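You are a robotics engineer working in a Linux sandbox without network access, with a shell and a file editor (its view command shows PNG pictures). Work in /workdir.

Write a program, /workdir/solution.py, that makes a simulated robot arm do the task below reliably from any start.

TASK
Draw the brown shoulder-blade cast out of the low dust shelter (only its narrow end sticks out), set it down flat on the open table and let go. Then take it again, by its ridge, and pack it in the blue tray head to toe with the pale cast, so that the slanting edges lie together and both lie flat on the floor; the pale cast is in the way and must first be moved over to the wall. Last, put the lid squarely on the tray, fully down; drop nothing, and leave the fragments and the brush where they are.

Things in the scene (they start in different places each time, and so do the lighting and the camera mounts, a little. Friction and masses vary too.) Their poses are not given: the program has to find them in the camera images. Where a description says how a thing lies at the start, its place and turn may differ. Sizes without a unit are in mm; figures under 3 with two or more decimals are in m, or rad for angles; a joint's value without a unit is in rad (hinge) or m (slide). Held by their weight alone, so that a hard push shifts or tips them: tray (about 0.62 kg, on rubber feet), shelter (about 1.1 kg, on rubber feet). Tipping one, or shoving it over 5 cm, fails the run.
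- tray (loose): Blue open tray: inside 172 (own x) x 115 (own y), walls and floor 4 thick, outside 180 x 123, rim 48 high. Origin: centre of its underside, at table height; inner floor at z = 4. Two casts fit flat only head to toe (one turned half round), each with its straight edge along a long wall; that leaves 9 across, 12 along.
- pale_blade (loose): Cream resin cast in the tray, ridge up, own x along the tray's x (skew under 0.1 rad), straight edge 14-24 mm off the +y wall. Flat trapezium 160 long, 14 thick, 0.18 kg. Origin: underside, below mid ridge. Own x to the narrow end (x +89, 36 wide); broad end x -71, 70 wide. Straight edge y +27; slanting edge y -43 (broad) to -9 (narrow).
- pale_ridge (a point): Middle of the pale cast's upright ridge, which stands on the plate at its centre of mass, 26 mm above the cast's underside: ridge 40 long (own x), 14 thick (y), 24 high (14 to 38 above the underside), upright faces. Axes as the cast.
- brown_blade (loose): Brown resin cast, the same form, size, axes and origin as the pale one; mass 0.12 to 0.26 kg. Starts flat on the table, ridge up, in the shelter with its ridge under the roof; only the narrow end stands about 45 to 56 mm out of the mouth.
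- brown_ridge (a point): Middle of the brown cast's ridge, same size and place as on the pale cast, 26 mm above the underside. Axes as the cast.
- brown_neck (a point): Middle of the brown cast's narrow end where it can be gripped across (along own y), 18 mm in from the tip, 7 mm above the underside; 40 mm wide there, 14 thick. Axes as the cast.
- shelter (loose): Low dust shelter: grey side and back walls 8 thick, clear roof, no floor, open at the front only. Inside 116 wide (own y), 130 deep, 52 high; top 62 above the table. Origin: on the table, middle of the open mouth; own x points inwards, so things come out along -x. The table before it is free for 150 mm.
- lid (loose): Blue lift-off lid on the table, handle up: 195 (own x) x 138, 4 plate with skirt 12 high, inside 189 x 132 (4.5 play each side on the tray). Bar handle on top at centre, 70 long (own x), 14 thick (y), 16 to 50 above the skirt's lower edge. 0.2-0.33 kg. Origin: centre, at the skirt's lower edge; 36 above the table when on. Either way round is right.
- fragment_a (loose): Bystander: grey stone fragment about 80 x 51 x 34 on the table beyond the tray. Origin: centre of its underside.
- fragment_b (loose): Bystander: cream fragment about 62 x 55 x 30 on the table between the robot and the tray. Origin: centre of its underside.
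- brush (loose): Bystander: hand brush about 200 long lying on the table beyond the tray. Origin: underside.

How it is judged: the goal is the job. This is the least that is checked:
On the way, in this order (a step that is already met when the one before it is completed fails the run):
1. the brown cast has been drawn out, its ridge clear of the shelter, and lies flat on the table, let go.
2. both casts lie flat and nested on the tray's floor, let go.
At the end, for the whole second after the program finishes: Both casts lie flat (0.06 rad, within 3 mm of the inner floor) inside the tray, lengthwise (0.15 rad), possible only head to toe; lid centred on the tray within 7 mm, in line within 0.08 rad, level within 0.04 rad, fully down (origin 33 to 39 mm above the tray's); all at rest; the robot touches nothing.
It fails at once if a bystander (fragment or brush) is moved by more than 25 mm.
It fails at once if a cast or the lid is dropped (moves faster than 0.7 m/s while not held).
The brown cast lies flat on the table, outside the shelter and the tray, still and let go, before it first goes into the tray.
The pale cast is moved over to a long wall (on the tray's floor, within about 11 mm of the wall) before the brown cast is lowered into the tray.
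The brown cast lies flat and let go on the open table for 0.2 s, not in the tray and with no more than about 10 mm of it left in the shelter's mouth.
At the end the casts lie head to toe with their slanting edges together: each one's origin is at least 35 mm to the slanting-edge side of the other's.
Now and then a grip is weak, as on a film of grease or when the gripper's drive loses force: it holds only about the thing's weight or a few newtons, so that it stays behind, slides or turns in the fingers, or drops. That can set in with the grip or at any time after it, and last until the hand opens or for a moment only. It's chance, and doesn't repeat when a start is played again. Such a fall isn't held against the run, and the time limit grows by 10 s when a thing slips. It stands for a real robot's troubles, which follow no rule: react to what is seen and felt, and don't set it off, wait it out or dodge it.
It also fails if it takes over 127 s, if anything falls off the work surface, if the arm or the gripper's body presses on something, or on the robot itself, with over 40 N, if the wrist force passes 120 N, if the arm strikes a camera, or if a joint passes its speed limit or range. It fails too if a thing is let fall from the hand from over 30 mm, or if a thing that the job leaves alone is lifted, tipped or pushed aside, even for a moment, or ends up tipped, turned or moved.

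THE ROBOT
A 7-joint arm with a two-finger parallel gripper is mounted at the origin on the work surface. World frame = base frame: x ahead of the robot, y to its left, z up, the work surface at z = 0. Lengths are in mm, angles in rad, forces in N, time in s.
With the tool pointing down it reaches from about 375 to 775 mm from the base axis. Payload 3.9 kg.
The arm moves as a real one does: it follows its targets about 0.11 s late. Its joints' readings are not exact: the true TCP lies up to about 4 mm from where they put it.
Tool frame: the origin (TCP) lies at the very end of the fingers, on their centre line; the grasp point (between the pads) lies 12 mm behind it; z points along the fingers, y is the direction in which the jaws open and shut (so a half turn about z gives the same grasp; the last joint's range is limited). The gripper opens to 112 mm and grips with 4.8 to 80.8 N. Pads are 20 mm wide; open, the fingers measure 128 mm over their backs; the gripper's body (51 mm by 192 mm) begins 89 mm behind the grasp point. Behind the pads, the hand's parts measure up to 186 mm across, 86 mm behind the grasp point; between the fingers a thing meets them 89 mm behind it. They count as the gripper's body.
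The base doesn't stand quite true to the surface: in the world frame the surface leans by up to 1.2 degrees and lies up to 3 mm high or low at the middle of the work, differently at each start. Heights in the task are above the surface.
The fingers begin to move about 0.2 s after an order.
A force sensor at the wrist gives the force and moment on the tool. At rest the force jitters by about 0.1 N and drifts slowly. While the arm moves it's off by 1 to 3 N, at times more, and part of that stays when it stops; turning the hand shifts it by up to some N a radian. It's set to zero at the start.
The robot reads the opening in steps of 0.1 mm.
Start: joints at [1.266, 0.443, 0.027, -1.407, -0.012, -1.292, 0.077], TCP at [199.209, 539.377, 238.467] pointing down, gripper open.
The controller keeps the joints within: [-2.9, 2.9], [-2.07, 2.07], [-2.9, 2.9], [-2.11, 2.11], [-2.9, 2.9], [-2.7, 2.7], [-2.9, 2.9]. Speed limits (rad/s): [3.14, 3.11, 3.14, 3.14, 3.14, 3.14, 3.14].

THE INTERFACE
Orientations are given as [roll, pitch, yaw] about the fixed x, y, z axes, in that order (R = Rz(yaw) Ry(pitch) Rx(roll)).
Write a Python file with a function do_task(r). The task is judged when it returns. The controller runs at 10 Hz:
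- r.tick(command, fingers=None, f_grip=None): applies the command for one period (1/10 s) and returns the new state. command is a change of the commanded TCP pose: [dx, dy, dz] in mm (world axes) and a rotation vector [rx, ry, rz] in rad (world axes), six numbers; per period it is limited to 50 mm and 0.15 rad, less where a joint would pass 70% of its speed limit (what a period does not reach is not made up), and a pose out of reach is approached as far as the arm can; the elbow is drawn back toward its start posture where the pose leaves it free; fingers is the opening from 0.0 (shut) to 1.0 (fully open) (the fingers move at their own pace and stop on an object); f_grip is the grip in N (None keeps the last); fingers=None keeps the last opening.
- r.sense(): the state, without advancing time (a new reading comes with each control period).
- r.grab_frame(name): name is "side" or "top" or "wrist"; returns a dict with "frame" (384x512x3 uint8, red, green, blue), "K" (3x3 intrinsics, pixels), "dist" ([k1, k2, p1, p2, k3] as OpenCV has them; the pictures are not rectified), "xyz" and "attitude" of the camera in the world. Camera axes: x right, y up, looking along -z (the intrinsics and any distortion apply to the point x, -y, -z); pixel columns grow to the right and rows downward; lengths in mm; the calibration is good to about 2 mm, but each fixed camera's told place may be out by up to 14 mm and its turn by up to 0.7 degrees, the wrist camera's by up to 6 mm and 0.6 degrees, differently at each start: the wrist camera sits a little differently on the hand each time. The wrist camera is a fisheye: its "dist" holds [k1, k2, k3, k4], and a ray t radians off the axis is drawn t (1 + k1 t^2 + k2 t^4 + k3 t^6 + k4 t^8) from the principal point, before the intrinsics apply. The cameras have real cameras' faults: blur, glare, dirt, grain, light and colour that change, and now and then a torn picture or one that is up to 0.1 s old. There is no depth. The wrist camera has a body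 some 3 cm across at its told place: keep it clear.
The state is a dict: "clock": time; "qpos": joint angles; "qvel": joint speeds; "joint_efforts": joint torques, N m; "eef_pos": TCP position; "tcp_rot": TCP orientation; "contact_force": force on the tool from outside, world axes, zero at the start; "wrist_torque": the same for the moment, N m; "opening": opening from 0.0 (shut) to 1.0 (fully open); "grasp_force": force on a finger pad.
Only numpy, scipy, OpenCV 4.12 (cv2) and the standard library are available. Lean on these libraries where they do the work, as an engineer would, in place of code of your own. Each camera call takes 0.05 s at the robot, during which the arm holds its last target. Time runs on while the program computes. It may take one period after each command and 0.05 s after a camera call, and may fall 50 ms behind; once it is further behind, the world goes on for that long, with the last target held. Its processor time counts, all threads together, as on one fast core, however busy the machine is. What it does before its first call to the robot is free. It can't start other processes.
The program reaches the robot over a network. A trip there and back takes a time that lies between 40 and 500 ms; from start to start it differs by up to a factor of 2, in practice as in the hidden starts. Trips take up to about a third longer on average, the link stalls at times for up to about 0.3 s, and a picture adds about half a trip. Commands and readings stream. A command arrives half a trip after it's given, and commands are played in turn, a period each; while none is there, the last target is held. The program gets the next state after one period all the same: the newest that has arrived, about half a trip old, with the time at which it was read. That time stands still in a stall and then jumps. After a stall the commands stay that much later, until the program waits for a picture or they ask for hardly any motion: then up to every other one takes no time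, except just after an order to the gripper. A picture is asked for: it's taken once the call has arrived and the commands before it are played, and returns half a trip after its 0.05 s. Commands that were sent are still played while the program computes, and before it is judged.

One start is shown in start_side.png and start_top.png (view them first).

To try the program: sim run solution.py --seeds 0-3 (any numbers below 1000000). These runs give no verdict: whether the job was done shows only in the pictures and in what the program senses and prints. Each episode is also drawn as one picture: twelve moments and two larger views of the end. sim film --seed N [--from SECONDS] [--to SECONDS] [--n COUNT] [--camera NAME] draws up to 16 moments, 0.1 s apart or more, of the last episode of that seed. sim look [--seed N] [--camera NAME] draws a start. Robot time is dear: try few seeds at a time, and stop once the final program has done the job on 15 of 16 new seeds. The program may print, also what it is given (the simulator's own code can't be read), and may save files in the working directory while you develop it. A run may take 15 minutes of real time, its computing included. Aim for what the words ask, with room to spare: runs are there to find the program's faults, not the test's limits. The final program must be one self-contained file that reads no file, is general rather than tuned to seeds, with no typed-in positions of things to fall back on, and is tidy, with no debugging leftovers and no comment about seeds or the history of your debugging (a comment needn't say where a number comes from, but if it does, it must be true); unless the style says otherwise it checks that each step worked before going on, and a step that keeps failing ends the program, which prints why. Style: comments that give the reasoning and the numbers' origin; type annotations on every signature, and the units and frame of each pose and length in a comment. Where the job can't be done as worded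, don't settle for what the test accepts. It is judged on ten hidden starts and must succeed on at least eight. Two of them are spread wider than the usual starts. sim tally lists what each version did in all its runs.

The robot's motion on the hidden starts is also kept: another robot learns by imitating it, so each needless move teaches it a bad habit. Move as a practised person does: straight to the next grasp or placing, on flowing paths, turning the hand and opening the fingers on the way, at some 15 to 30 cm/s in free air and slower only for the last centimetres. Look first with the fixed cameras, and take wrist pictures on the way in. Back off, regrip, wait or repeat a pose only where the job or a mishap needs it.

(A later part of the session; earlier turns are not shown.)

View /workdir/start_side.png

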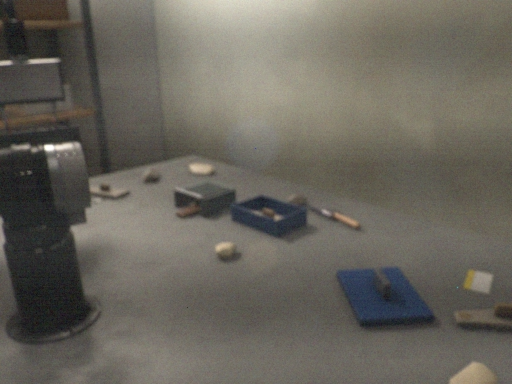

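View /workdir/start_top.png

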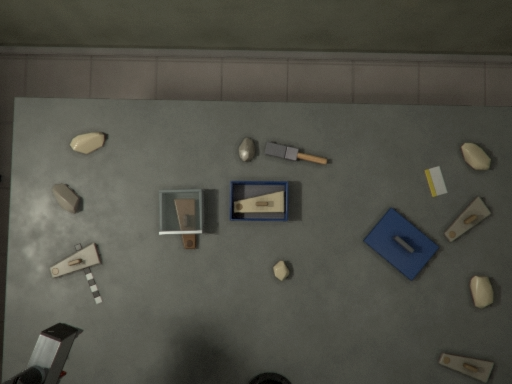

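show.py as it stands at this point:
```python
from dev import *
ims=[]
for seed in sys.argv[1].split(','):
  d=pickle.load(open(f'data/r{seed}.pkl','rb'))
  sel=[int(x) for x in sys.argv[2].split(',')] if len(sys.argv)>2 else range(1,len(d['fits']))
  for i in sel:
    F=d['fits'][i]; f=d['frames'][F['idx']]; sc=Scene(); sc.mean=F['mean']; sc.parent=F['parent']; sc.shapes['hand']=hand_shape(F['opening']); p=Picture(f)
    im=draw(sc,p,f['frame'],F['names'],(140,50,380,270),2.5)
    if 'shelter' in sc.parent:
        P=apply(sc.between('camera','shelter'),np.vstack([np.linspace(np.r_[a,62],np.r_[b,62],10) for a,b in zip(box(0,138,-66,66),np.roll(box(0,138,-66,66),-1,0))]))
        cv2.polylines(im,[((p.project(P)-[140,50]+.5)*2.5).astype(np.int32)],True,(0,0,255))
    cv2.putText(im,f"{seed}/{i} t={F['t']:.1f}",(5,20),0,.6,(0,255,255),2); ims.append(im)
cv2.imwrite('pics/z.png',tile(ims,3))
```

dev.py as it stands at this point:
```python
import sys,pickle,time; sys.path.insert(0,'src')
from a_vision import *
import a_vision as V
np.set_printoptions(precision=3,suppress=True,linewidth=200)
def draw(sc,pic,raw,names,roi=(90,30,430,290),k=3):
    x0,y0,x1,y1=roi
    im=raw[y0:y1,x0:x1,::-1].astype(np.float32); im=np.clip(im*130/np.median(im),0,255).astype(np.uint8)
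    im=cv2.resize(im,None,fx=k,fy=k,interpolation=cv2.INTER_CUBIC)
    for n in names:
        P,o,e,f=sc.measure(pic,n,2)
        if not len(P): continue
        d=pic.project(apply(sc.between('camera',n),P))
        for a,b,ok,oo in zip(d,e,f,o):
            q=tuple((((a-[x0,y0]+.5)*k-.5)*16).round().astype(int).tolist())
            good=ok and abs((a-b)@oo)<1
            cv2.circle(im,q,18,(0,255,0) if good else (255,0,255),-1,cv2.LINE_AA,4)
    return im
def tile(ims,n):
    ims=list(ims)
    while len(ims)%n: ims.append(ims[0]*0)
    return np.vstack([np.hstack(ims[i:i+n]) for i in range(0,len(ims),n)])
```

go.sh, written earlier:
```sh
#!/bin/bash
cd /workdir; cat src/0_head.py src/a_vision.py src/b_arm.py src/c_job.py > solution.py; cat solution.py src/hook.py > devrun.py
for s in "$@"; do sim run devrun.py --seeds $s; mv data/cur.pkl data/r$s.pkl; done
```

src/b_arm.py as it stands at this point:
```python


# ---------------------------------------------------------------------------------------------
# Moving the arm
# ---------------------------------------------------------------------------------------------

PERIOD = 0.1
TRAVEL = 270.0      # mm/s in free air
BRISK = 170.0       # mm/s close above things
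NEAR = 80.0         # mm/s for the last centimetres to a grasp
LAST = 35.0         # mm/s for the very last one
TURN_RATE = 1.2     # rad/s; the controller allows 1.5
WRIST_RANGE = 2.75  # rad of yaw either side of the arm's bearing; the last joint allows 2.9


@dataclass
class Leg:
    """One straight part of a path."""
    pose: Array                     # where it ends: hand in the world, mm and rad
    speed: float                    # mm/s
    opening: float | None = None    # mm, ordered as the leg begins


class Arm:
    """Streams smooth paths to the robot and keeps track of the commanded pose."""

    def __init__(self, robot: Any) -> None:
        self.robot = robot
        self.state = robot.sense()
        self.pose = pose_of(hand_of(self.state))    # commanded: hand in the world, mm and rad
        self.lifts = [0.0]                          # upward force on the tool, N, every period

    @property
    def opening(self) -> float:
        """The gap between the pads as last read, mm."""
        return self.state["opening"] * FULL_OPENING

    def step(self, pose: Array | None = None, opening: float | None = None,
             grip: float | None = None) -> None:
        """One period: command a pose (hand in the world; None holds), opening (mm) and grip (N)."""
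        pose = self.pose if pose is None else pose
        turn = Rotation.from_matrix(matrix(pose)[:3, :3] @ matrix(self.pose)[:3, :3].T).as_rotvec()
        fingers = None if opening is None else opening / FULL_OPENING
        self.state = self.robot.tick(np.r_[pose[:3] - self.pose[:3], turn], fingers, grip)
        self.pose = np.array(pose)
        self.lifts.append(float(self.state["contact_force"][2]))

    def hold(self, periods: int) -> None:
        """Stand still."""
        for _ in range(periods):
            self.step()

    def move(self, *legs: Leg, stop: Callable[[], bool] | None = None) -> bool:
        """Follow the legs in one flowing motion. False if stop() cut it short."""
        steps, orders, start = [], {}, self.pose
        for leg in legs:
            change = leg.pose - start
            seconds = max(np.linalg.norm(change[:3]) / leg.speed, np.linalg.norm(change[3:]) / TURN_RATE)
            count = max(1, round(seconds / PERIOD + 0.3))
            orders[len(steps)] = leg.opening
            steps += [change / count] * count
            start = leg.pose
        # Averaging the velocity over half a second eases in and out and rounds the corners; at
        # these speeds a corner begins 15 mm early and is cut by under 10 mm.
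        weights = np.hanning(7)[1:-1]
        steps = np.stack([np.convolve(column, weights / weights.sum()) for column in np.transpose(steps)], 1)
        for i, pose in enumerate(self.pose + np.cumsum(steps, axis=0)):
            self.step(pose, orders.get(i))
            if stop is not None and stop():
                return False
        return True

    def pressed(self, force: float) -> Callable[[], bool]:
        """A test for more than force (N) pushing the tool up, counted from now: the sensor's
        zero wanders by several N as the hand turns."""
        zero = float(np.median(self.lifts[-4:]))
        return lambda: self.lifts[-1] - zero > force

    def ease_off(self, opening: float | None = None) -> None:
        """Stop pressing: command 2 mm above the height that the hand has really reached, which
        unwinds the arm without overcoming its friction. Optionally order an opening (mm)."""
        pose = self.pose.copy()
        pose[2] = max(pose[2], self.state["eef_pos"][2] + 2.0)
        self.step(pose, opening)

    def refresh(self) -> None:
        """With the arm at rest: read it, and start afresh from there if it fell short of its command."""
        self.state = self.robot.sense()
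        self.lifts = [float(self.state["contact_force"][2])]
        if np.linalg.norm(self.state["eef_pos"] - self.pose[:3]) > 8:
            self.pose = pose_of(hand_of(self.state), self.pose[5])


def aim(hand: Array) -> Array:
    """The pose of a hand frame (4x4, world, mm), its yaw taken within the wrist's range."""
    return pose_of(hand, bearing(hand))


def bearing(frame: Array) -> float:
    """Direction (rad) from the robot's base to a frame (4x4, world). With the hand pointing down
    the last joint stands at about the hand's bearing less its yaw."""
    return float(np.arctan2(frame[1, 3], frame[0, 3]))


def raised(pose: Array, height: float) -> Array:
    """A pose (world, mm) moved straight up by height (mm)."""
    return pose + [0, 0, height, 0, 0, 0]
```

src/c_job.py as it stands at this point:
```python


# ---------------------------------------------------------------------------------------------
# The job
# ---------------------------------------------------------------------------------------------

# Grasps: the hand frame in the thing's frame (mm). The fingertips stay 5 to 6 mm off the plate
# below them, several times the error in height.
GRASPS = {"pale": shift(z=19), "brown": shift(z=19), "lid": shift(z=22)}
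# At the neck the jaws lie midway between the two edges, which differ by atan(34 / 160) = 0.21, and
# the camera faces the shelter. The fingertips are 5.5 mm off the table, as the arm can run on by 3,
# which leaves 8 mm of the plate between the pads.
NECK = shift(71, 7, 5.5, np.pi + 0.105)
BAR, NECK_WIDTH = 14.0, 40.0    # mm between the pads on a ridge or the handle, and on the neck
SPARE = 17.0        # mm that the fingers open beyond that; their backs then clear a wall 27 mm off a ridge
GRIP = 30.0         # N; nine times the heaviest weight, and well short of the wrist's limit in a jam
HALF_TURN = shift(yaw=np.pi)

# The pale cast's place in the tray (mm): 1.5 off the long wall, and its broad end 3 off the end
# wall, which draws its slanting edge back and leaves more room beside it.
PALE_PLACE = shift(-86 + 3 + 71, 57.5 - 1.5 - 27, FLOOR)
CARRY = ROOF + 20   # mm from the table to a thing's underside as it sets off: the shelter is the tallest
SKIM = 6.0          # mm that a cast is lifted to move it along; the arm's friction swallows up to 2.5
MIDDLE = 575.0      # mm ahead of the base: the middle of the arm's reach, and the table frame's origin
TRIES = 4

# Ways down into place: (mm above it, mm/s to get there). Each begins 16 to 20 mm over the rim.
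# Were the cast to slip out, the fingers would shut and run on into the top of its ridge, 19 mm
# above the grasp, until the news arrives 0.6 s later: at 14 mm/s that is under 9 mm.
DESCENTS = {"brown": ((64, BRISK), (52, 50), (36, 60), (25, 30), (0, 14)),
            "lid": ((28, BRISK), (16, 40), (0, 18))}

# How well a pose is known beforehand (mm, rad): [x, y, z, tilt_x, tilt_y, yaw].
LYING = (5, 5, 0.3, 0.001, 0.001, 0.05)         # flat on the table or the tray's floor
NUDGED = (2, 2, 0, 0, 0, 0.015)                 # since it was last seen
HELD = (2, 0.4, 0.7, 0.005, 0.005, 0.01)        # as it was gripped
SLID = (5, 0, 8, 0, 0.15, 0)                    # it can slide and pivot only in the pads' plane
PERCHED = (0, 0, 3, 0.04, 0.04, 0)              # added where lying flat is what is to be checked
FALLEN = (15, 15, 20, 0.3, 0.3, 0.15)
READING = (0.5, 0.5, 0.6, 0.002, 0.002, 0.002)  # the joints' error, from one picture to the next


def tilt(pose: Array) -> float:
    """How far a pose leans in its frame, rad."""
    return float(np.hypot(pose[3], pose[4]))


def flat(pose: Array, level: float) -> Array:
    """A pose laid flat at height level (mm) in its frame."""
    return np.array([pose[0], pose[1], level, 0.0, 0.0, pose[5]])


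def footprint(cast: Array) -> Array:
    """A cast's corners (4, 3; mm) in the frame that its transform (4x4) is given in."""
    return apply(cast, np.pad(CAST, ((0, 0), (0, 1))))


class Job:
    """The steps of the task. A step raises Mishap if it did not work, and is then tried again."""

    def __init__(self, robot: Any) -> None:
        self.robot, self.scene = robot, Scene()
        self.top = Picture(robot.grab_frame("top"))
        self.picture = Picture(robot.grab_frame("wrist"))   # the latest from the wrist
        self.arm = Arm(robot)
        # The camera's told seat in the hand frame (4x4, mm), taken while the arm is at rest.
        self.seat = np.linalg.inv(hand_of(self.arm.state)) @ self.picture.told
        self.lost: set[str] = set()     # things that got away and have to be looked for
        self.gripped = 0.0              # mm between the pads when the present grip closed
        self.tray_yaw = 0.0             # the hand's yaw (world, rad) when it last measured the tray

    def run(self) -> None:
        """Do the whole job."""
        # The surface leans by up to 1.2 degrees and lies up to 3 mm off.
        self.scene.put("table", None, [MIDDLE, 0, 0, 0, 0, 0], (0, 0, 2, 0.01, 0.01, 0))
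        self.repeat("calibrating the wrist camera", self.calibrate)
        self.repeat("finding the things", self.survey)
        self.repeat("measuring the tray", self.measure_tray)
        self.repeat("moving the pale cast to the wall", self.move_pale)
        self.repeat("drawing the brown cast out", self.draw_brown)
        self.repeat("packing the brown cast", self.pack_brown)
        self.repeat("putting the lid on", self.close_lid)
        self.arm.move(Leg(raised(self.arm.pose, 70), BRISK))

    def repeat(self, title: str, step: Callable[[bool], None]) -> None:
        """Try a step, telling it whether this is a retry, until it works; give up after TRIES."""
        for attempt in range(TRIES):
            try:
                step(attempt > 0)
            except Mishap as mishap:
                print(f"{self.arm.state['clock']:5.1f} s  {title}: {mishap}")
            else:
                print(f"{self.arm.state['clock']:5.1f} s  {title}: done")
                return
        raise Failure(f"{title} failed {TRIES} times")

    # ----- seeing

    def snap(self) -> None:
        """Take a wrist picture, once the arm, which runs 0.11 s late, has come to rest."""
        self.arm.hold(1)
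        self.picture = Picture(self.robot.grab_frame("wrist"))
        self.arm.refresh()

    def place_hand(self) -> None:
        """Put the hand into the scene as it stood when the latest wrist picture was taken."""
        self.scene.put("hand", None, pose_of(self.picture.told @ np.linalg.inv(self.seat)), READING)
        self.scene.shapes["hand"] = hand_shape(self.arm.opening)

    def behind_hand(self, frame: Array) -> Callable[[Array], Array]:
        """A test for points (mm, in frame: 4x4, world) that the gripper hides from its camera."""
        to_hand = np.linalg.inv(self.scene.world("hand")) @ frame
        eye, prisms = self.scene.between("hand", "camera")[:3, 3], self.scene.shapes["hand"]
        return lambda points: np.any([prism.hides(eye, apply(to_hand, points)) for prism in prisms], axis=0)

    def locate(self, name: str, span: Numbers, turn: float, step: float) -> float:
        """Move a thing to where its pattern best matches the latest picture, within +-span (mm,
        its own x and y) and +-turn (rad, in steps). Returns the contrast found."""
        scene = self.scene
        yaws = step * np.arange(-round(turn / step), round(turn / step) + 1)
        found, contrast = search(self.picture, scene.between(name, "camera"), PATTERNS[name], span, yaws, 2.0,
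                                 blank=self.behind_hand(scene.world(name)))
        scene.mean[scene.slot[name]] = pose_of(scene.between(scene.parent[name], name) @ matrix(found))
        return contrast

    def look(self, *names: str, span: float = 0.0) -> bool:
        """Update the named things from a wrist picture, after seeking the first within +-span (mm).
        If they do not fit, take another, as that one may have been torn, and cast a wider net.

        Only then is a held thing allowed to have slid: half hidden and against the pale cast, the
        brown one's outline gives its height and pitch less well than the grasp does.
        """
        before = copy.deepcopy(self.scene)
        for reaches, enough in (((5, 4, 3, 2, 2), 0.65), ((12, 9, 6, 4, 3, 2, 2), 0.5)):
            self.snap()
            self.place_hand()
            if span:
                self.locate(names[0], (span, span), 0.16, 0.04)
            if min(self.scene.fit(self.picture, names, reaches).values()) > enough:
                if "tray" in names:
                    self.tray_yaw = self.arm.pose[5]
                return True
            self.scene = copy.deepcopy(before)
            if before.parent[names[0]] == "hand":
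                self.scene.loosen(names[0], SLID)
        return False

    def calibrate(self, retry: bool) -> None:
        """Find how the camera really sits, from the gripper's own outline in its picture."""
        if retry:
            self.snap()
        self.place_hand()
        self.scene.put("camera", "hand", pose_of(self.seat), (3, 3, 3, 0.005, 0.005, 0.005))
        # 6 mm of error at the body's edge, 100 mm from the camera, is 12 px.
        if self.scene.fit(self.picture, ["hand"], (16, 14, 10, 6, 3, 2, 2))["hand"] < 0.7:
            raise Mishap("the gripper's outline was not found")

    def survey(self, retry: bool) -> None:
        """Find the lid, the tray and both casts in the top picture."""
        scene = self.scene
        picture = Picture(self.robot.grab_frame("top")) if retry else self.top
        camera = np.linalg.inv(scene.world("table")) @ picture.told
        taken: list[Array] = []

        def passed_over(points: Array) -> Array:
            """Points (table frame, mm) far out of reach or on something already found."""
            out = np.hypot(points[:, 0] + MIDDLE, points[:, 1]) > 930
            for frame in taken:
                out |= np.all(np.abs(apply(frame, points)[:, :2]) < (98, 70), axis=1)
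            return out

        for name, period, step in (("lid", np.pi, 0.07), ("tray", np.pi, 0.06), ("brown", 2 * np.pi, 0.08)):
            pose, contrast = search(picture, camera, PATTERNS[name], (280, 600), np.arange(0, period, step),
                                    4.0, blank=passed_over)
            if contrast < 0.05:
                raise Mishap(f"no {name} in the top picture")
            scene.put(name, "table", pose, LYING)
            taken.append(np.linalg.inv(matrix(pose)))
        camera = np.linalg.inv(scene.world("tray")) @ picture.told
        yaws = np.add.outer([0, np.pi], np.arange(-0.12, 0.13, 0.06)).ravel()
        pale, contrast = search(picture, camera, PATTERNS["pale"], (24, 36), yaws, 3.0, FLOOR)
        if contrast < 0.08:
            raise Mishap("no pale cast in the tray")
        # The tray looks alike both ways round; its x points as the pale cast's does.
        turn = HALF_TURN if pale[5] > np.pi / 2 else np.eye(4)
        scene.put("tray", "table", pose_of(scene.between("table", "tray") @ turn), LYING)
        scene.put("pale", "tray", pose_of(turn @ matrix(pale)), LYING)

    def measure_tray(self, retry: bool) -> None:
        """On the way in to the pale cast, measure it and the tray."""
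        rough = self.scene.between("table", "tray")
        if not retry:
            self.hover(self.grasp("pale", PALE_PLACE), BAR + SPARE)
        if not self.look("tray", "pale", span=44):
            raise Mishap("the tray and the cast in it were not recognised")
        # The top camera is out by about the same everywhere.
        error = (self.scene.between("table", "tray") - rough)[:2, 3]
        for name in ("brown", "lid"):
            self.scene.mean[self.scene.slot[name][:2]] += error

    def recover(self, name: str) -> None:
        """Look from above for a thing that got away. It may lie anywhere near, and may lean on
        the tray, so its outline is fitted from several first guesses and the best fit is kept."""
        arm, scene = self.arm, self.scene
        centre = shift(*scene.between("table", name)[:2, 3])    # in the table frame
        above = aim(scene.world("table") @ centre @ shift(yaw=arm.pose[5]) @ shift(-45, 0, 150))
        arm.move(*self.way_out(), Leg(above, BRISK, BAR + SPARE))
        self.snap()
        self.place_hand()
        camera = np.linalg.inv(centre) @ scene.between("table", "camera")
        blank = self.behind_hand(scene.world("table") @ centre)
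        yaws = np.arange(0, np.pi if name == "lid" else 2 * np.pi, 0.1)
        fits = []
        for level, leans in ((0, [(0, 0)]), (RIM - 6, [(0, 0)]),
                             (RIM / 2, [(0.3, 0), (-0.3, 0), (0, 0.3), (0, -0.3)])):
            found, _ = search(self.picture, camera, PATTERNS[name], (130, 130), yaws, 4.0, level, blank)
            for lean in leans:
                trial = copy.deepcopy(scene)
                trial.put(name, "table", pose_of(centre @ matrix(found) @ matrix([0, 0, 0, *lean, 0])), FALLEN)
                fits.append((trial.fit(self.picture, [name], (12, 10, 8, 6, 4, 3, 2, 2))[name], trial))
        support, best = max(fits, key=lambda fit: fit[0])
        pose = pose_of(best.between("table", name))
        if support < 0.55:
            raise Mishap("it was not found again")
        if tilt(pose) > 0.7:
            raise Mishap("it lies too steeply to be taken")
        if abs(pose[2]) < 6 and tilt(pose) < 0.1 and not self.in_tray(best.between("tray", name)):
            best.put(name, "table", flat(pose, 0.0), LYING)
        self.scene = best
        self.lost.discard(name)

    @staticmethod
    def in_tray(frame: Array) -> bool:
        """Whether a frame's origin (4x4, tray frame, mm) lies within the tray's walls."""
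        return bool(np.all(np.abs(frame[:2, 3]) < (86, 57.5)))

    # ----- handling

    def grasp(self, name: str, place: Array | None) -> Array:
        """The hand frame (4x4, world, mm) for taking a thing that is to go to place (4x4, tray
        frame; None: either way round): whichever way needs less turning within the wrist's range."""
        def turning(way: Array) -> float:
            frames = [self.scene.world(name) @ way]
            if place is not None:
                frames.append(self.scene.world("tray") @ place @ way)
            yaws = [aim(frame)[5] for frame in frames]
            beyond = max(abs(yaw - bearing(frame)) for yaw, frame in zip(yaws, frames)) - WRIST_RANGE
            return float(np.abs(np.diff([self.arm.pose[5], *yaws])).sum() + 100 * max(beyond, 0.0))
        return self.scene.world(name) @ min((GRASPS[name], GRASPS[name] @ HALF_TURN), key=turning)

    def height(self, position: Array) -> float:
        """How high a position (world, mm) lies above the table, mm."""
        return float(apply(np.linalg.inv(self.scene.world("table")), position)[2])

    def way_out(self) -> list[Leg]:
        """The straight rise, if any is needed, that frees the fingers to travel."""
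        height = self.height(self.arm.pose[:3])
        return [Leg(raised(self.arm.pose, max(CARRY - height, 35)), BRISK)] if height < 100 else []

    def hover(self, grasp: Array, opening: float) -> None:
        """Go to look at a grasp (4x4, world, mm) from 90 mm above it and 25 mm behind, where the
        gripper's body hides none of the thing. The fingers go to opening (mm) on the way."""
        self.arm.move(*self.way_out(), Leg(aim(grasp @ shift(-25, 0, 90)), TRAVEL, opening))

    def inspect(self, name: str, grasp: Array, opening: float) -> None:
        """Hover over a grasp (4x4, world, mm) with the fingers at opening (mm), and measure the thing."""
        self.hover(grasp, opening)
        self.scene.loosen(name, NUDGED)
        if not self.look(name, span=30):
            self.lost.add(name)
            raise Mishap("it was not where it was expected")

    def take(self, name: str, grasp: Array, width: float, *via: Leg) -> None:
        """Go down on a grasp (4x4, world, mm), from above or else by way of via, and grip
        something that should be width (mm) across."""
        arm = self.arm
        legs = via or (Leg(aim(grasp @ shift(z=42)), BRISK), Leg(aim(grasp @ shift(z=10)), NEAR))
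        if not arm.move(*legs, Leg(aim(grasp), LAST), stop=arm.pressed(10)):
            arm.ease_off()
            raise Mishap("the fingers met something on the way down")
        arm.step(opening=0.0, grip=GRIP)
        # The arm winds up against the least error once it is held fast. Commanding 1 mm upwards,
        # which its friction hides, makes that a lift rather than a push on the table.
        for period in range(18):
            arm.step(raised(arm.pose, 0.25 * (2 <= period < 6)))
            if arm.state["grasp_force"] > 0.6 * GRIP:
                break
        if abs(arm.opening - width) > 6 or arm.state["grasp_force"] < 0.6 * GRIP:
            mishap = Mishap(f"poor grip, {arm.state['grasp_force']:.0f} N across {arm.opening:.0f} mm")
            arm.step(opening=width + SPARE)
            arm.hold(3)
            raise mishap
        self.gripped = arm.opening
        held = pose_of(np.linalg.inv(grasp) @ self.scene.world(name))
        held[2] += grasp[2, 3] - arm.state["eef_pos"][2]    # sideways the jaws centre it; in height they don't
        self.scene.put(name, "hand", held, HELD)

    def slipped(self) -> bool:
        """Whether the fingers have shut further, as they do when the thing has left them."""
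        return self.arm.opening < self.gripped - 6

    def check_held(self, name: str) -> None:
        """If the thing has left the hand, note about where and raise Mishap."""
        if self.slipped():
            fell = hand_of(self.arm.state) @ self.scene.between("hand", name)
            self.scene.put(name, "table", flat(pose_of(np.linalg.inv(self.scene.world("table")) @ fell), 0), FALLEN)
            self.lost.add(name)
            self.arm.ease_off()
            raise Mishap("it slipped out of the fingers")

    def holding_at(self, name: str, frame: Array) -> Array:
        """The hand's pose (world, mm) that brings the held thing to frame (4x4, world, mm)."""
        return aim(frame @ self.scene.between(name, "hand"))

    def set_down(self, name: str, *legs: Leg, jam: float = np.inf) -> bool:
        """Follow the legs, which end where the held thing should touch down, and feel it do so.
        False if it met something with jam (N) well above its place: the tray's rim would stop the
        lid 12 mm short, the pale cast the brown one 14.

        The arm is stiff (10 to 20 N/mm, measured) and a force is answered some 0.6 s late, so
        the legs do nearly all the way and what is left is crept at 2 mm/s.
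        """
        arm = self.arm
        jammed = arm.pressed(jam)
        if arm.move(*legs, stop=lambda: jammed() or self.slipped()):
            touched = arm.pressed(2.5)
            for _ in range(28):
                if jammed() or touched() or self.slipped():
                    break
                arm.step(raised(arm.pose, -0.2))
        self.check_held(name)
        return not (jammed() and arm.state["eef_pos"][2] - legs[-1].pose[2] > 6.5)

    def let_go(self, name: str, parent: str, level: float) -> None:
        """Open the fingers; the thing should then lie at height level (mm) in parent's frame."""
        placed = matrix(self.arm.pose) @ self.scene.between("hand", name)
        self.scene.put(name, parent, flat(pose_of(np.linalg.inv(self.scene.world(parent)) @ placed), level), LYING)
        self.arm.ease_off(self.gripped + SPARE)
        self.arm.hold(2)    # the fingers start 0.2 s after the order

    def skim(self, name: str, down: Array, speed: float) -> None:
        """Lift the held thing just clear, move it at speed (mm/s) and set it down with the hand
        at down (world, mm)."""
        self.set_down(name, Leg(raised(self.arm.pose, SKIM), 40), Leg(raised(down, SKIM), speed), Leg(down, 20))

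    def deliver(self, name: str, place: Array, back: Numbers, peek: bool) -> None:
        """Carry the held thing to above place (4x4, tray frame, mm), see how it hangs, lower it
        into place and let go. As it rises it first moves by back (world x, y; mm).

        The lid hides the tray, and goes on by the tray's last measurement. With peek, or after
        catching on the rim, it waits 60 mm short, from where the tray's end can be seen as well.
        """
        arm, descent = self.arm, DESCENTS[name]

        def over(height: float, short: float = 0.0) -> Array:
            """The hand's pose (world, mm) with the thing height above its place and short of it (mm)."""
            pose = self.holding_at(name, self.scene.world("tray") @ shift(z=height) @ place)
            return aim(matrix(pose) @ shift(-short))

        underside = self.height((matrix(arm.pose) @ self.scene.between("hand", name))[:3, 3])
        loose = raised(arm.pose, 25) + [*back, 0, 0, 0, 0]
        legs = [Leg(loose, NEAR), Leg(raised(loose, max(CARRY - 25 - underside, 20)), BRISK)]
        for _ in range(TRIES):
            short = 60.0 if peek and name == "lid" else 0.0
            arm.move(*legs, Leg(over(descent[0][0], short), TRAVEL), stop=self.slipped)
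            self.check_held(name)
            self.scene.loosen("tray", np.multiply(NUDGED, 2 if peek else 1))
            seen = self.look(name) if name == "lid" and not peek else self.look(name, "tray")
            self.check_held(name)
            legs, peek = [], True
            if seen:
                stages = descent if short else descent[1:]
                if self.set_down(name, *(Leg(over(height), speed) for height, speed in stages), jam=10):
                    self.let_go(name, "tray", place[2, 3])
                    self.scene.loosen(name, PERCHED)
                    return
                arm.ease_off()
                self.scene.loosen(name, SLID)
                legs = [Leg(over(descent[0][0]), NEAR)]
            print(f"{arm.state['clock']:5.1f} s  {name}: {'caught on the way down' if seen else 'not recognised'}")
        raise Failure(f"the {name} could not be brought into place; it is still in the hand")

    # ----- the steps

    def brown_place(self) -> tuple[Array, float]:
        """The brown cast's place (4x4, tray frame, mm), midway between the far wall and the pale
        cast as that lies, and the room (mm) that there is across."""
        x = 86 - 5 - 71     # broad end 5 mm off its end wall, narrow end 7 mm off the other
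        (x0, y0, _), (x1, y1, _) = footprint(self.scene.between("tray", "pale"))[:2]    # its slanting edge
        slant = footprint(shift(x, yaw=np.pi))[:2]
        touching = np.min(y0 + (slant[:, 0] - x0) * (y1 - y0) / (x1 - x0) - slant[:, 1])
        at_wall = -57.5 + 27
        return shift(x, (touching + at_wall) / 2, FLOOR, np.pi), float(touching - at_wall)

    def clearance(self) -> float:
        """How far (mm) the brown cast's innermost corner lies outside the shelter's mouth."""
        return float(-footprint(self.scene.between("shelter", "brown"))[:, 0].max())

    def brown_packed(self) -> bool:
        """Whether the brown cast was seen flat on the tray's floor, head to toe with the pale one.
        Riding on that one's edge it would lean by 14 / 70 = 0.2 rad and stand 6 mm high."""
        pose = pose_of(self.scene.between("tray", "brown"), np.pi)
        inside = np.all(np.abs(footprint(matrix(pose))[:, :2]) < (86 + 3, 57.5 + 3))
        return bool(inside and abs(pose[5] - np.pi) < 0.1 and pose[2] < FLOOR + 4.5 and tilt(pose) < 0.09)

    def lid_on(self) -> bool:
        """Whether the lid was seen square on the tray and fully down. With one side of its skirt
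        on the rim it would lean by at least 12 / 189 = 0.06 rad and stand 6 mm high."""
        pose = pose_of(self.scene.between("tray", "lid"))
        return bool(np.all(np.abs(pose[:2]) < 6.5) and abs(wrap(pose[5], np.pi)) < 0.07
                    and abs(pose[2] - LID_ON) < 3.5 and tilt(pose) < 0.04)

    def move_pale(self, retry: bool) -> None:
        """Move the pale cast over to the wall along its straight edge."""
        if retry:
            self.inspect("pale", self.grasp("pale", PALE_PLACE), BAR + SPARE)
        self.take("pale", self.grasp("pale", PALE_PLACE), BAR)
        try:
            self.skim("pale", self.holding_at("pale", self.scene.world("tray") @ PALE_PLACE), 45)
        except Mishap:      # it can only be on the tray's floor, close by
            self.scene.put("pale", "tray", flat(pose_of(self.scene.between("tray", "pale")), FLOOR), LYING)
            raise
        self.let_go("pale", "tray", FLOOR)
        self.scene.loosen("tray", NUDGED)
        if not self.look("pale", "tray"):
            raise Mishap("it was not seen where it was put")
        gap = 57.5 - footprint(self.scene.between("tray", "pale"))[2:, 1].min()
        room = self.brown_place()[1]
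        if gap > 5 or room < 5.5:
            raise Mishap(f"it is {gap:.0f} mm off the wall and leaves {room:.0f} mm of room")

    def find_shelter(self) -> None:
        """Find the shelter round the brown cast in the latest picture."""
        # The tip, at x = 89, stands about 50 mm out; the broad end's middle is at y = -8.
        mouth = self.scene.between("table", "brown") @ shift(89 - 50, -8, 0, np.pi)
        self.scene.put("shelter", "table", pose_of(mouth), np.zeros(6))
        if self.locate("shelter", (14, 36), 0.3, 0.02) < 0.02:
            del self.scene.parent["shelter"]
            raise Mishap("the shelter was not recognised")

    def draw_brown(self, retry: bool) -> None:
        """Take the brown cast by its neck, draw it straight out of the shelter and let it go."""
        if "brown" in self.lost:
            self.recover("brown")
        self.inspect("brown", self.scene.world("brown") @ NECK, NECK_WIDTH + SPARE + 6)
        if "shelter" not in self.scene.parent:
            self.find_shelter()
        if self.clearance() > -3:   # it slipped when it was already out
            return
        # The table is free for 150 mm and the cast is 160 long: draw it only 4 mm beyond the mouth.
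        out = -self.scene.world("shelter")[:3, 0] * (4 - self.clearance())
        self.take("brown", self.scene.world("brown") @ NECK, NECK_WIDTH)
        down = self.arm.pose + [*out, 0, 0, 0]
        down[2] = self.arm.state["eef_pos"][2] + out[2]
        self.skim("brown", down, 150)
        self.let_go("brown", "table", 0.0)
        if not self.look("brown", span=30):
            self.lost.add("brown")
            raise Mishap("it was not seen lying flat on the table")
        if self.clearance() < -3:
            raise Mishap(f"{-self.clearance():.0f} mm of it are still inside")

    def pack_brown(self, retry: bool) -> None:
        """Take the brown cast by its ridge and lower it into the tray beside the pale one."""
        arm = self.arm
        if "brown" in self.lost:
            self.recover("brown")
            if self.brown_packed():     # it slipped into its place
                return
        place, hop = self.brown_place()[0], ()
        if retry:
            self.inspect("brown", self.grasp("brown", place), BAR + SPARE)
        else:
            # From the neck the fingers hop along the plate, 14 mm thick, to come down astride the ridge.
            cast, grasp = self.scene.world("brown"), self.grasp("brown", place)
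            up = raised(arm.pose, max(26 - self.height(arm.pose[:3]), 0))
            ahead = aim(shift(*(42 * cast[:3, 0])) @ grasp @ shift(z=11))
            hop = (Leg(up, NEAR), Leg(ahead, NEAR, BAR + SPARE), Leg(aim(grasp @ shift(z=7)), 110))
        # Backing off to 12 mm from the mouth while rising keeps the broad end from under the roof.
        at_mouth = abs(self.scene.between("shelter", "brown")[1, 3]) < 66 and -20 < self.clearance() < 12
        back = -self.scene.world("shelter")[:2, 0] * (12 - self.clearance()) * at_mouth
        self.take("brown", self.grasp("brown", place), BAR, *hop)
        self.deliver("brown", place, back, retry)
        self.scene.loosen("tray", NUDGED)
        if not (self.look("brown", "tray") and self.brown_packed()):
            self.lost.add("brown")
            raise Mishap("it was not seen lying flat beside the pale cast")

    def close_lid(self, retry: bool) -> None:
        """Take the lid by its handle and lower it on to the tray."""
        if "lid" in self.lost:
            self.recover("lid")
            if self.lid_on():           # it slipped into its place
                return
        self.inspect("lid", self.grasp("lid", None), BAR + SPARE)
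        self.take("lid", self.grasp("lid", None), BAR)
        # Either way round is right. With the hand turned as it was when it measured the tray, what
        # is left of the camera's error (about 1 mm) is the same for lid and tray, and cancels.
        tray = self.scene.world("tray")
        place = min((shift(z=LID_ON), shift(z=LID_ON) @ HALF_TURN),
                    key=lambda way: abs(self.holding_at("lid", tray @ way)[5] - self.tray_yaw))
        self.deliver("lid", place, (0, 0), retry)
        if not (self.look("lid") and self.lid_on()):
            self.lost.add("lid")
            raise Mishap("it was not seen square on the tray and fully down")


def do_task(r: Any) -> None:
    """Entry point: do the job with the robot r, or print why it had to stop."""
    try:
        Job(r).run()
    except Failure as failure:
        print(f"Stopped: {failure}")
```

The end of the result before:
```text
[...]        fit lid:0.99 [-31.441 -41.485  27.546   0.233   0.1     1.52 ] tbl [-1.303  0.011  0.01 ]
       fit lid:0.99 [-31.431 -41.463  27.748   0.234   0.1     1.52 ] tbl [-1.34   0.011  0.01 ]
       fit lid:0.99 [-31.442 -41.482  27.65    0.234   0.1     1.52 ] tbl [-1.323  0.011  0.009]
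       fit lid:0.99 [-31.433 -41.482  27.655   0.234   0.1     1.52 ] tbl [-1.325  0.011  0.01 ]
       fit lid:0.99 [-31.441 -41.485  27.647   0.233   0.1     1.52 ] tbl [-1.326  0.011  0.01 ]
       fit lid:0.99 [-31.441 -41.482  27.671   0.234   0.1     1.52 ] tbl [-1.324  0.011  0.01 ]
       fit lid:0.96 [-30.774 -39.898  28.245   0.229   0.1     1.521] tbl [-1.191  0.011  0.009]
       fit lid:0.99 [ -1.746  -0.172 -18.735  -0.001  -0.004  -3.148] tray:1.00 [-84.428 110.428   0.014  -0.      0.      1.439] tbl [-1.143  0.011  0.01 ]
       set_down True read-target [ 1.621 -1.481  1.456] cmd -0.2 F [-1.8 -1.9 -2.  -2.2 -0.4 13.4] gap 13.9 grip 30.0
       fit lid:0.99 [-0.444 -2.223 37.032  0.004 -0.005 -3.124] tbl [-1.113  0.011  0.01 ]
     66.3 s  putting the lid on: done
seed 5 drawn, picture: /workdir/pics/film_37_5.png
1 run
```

```bash
cd /workdir; python3 show.py 5 14,18,19,20,25,28,30,36,38
```

View /workdir/pics/z.png

View /workdir/pics/film_37_5.png

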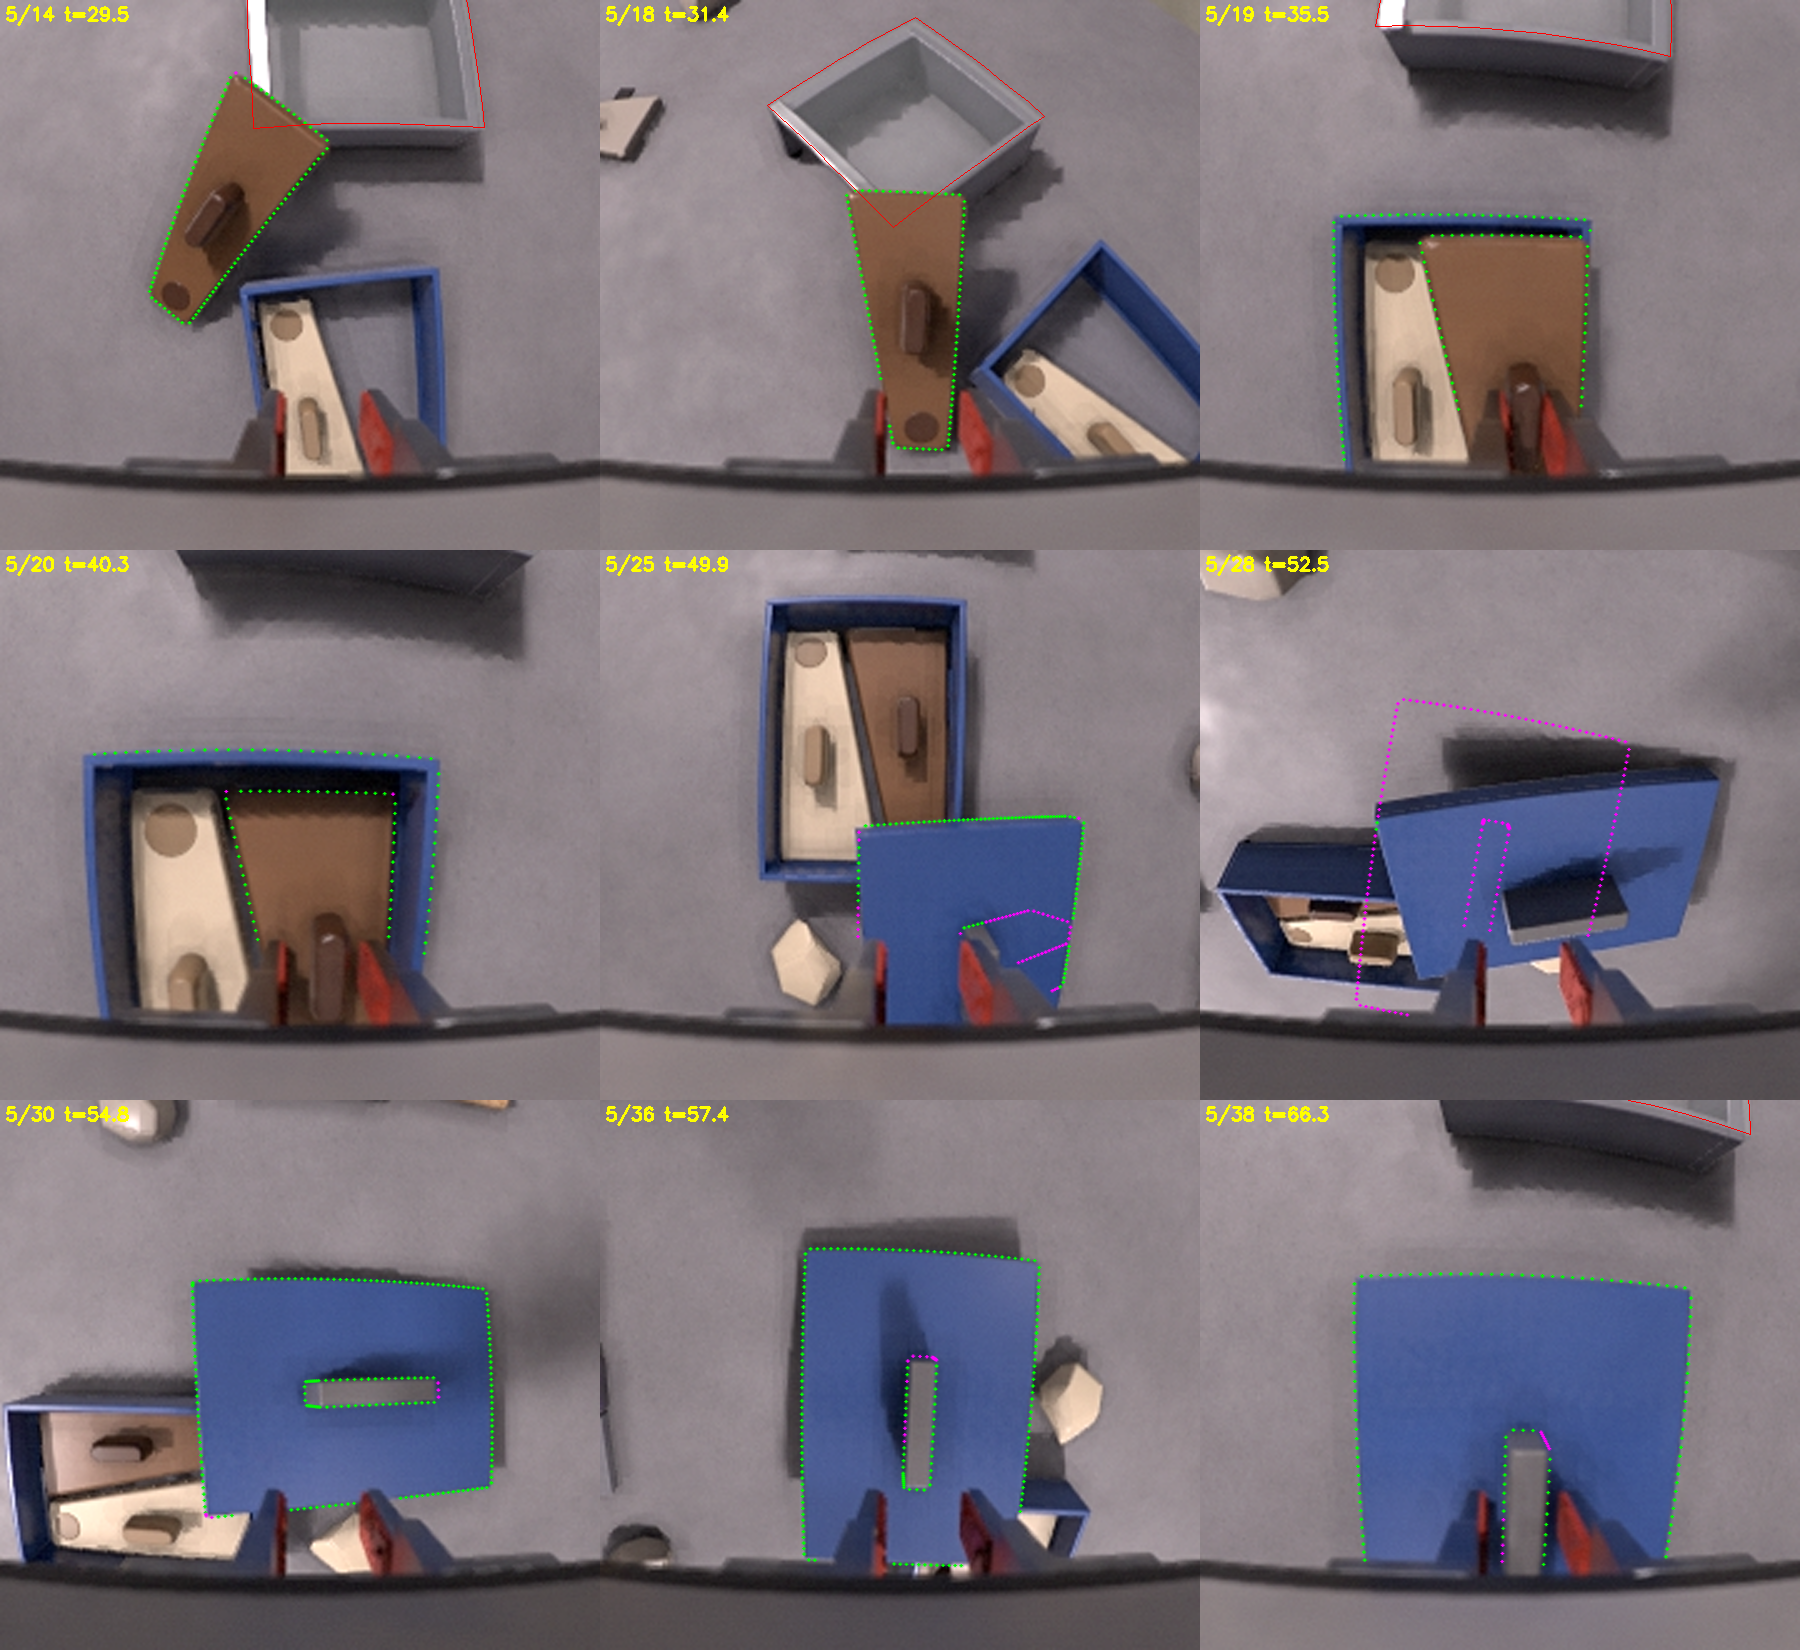

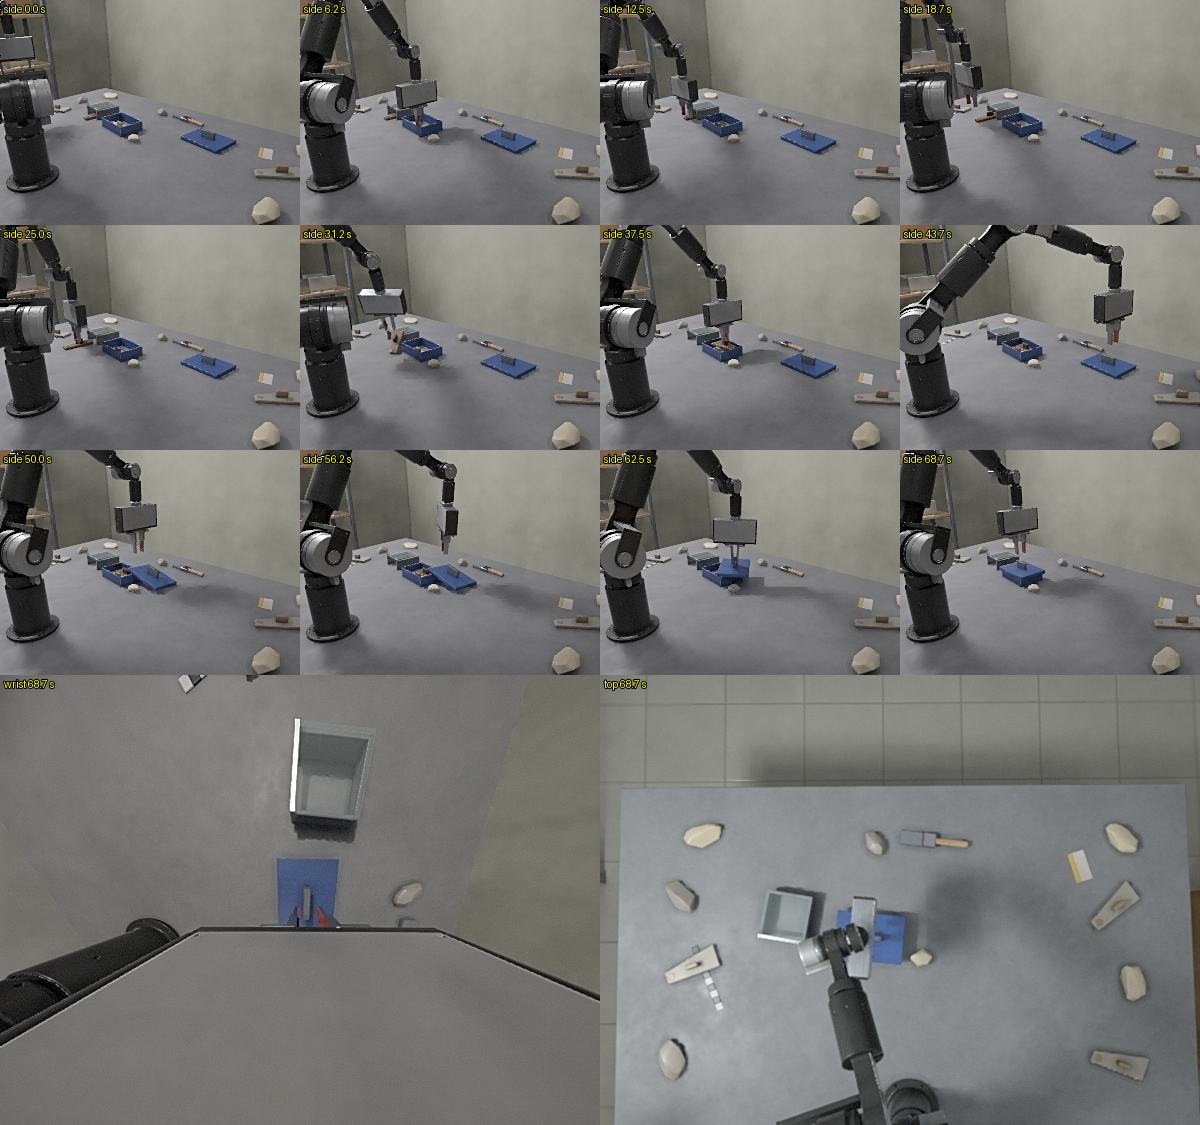

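```bash
cd /workdir; python3 - <<'E'
from dev import *
d=pickle.load(open('data/r5.pkl','rb'))
for p,fi,s in d['log']:
    if abs(s['qvel']).max()>1.7: print(round(s['clock'],1),p,s['qvel'].round(1),s['qpos'].round(2))
E
python3 - <<'E'
s=open('src/b_arm.py').read()
a=s.index("    def refresh("); b=s.index("def aim(")
s=s[:a]+'''    def refresh(self) -> None:
        """Read the arm at rest. The controller drops what it cannot reach or do in time, so if the
        arm stays further from its command than friction explains, carry on from where it is."""
        def astray() -> bool:
            miss = pose_of(hand_of(self.state), self.pose[5]) - self.pose
            return bool(np.linalg.norm(miss[:3]) > 4 or np.linalg.norm(miss[3:]) > 0.012)

        self.state = self.robot.sense()
        if astray():
            self.hold(5)
            if astray():
                self.pose = pose_of(hand_of(self.state), self.pose[5])
        self.lifts = [float(self.state["contact_force"][2])]


'''+s[b:]
s=s.replace("TURN_RATE = 1.2     # rad/s; the controller allows 1.5\n","TURN_RATE = 1.2     # rad/s of yaw; the controller allows 1.5\nTILT_RATE = 0.4     # rad/s; tilting swings the whole forearm\n")
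s=s.replace("seconds = max(np.linalg.norm(change[:3]) / leg.speed, np.linalg.norm(change[3:]) / TURN_RATE)","seconds = max(np.linalg.norm(change[:3]) / leg.speed,\n                          np.linalg.norm(change[3:5]) / TILT_RATE, abs(change[5]) / TURN_RATE)")
open('src/b_arm.py','w').write(s)

s=open('src/c_job.py').read()
s=s.replace("TRIES = 4","TRIES = 5")
s=s.replace("shift(-45, 0, 150))","shift(-60, 0, 190))").replace("(130, 130), yaws","(150, 150), yaws")
s=s.replace("if not self.look(name, span=30):\n            self.lost.add(name)","if not self.look(name, span=44):\n            self.lost.add(name)")
a=s.index("    def check_held("); b=s.index("    def holding_at(")
s=s[:a]+'''    def check_held(self, name: str) -> None:
        """If the thing has left the hand, note about where and raise Mishap."""
        if not self.slipped():
            return
        scene = self.scene
        fell = hand_of(self.arm.state) @ scene.between("hand", name)
        on_table, in_tray = (np.linalg.inv(scene.world(frame)) @ fell for frame in ("table", "tray"))
        if name == "pale":
            scene.put(name, "tray", flat(pose_of(in_tray), FLOOR), LYING)
        else:
            scene.put(name, "table", flat(pose_of(on_table), 0.0), LYING)
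            # What stayed behind lies as it did; what fell on the way or in the tray may lie anyhow.
            if on_table[2, 3] > RIM or within_walls(in_tray):
                self.lost.add(name)
        self.arm.ease_off()
        raise Mishap("it slipped out of the fingers")

'''+s[b:]
a=s.index("    @staticmethod"); b=s.index("    # ----- handling")
s=s[:a]+s[b:]
s=s.replace("not self.in_tray(best","not within_walls(best")
s=s.replace('''class Job:''','''def within_walls(frame: Array) -> bool:
    """Whether a frame's origin (4x4, tray frame, mm) lies within the tray's walls."""
    return bool(np.all(np.abs(frame[:2, 3]) < (86, 57.5)))


class Job:''')
a=s.index("        try:\n            self.skim"); b=s.index('        self.let_go("pale"')
s=s[:a]+'''        self.skim("pale", self.holding_at("pale", self.scene.world("tray") @ PALE_PLACE), 45)
'''+s[b:]
s=s.replace('''            arm.ease_off()
            raise Mishap("the fingers met''','''            arm.ease_off()
            self.lost.add(name)
            raise Mishap("the fingers met''')
a=s.index("        underside = self.height("); b=s.index("            self.check_held(name)\n            self.scene.loosen(\"tray\"")
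s=s[:a]+'''        # Straight up and clear, levelling the thing if it lay aslant, then across at that height.
        across = over(CARRY - place[2, 3], 60.0 * (peek and name == "lid"))
        loose = raised(arm.pose, 25) + [*back, 0, 0, 0, 0]
        aloft = np.r_[loose[:2], max(across[2], loose[2] + 20), across[3:5], loose[5]]
        legs = [Leg(loose, NEAR), Leg(aloft, BRISK), Leg(across, TRAVEL)]
        for _ in range(TRIES):
            aside = peek and name == "lid"
            view = over(CARRY - place[2, 3], 60.0) if aside else over(descent[0][0])
            arm.move(*legs, Leg(view, descent[0][1]), stop=self.slipped)
'''+s[b:]
s=s.replace("stages = descent if short else descent[1:]","stages = descent if aside else descent[1:]")
s=s.replace("((64, BRISK), (52, 50)","((64, 120), (52, 50)").replace("((28, BRISK), (16, 40)","((28, 120), (16, 40)")
open('src/c_job.py','w').write(s)
E
echo '{"v":0,"faults":[{"grip":1,"when":"n>8","len":1,"open":0.16},{"grip":3,"when":"n>6","open":0.42,"len":3},{"grip":5,"when":"d<110","open":0.15,"len":2},{"grip":7,"when":"d<60","open":0.15,"len":2}]}' > fault.json; ./go.sh 2 | cut -c1-170
```

```text
30.9 [394.875 218.471 128.011   0.263  -0.32    0.63 ] [ 2.   0.3 -2.2 -0.   1.7  0.4 -0.7] [ 0.78  0.22 -0.33 -2.11  0.32 -0.52 -0.54]
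31.0 [393.938 219.237 127.723   0.266  -0.324   0.622] [ 1.9  0.5 -2.1 -0.   1.8  0.3 -0.8] [ 0.92  0.25 -0.47 -2.11  0.44 -0.5  -0.59]
53.8 [557.774 -20.641 140.08    0.07    0.34   -0.114] [ 0.2 -1.2 -0.4 -2.1  0.2  1.7 -0.2] [-0.05  1.05  0.04 -0.73  0.07 -1.94  0.08]
53.8 [542.195 -18.055 143.171   0.05    0.23   -0.114] [ 0.3 -1.3 -0.5 -2.1  0.2  1.8 -0.2] [-0.04  0.95  0.01 -0.89  0.08 -1.81  0.06]
54.0 [527.915 -15.684 146.004   0.032   0.129  -0.114] [ 0.3 -1.2 -0.4 -1.8  0.1  1.6 -0.1] [-0.    0.81 -0.04 -1.12  0.1  -1.6   0.04]
54.0 [517.529 -13.959 148.065   0.019   0.056  -0.114] [ 0.4 -1.1 -0.4 -1.7  0.1  1.7 -0.1] [ 0.01  0.75 -0.06 -1.21  0.1  -1.52  0.04]
54.0 [512.336 -13.097 149.095   0.012   0.019  -0.114] [ 0.4 -1.1 -0.4 -1.7  0.1  1.7 -0.1] [ 0.01  0.75 -0.06 -1.21  0.1  -1.52  0.04]
54.0 [511.038 -12.882 149.353   0.011   0.01   -0.114] [ 0.4 -1.1 -0.4 -1.7  0.1  1.7 -0.1] [ 0.01  0.75 -0.06 -1.21  0.1  -1.52  0.04]
seed 2: ran (40.13 s, 0.84 s of it while the program computed)
  peaks (forces smoothed over 0.04 s; joint_speed as a share of its limit): {'wrist_N': 28.13, 'joint_speed': 0.31}
  printed:
      0.8 s  calibrating the wrist camera: done
      0.8 s  finding the things: done
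      5.0 s  measuring the tray: done
    FAULT at [ 473.869 -118.751   21.888    0.006   -0.003    1.388]
       set_down True read-target [0.221 0.205 0.459] cmd -1.4 F [-1.8 -1.7 -1.7 -2.  -1.8  2.5] gap 13.8 grip 30.0
     10.4 s  moving the pale cast to the wall: done
       set_down True read-target [ 0.471 -0.216 -1.444] cmd -3.0 F [1.4 1.8 2.  2.4 2.8 3.1] gap 39.5 grip 32.7
     19.8 s  drawing the brown cast out: done
    FAULT at [ 538.967 -224.062   14.678    0.013    0.004   -0.21 ]
     23.5 s  packing the brown cast: it slipped out of the fingers
     31.0 s  brown: not recognised
     32.9 s  brown: not recognised
     34.8 s  brown: not recognised
     36.6 s  brown: not recognised
     38.6 s  brown: not recognised
    Stopped: the brown could not be brought into place; it is still in the hand
seed 2 drawn, picture: /workdir/pics/film_38_2.png
1 run
```

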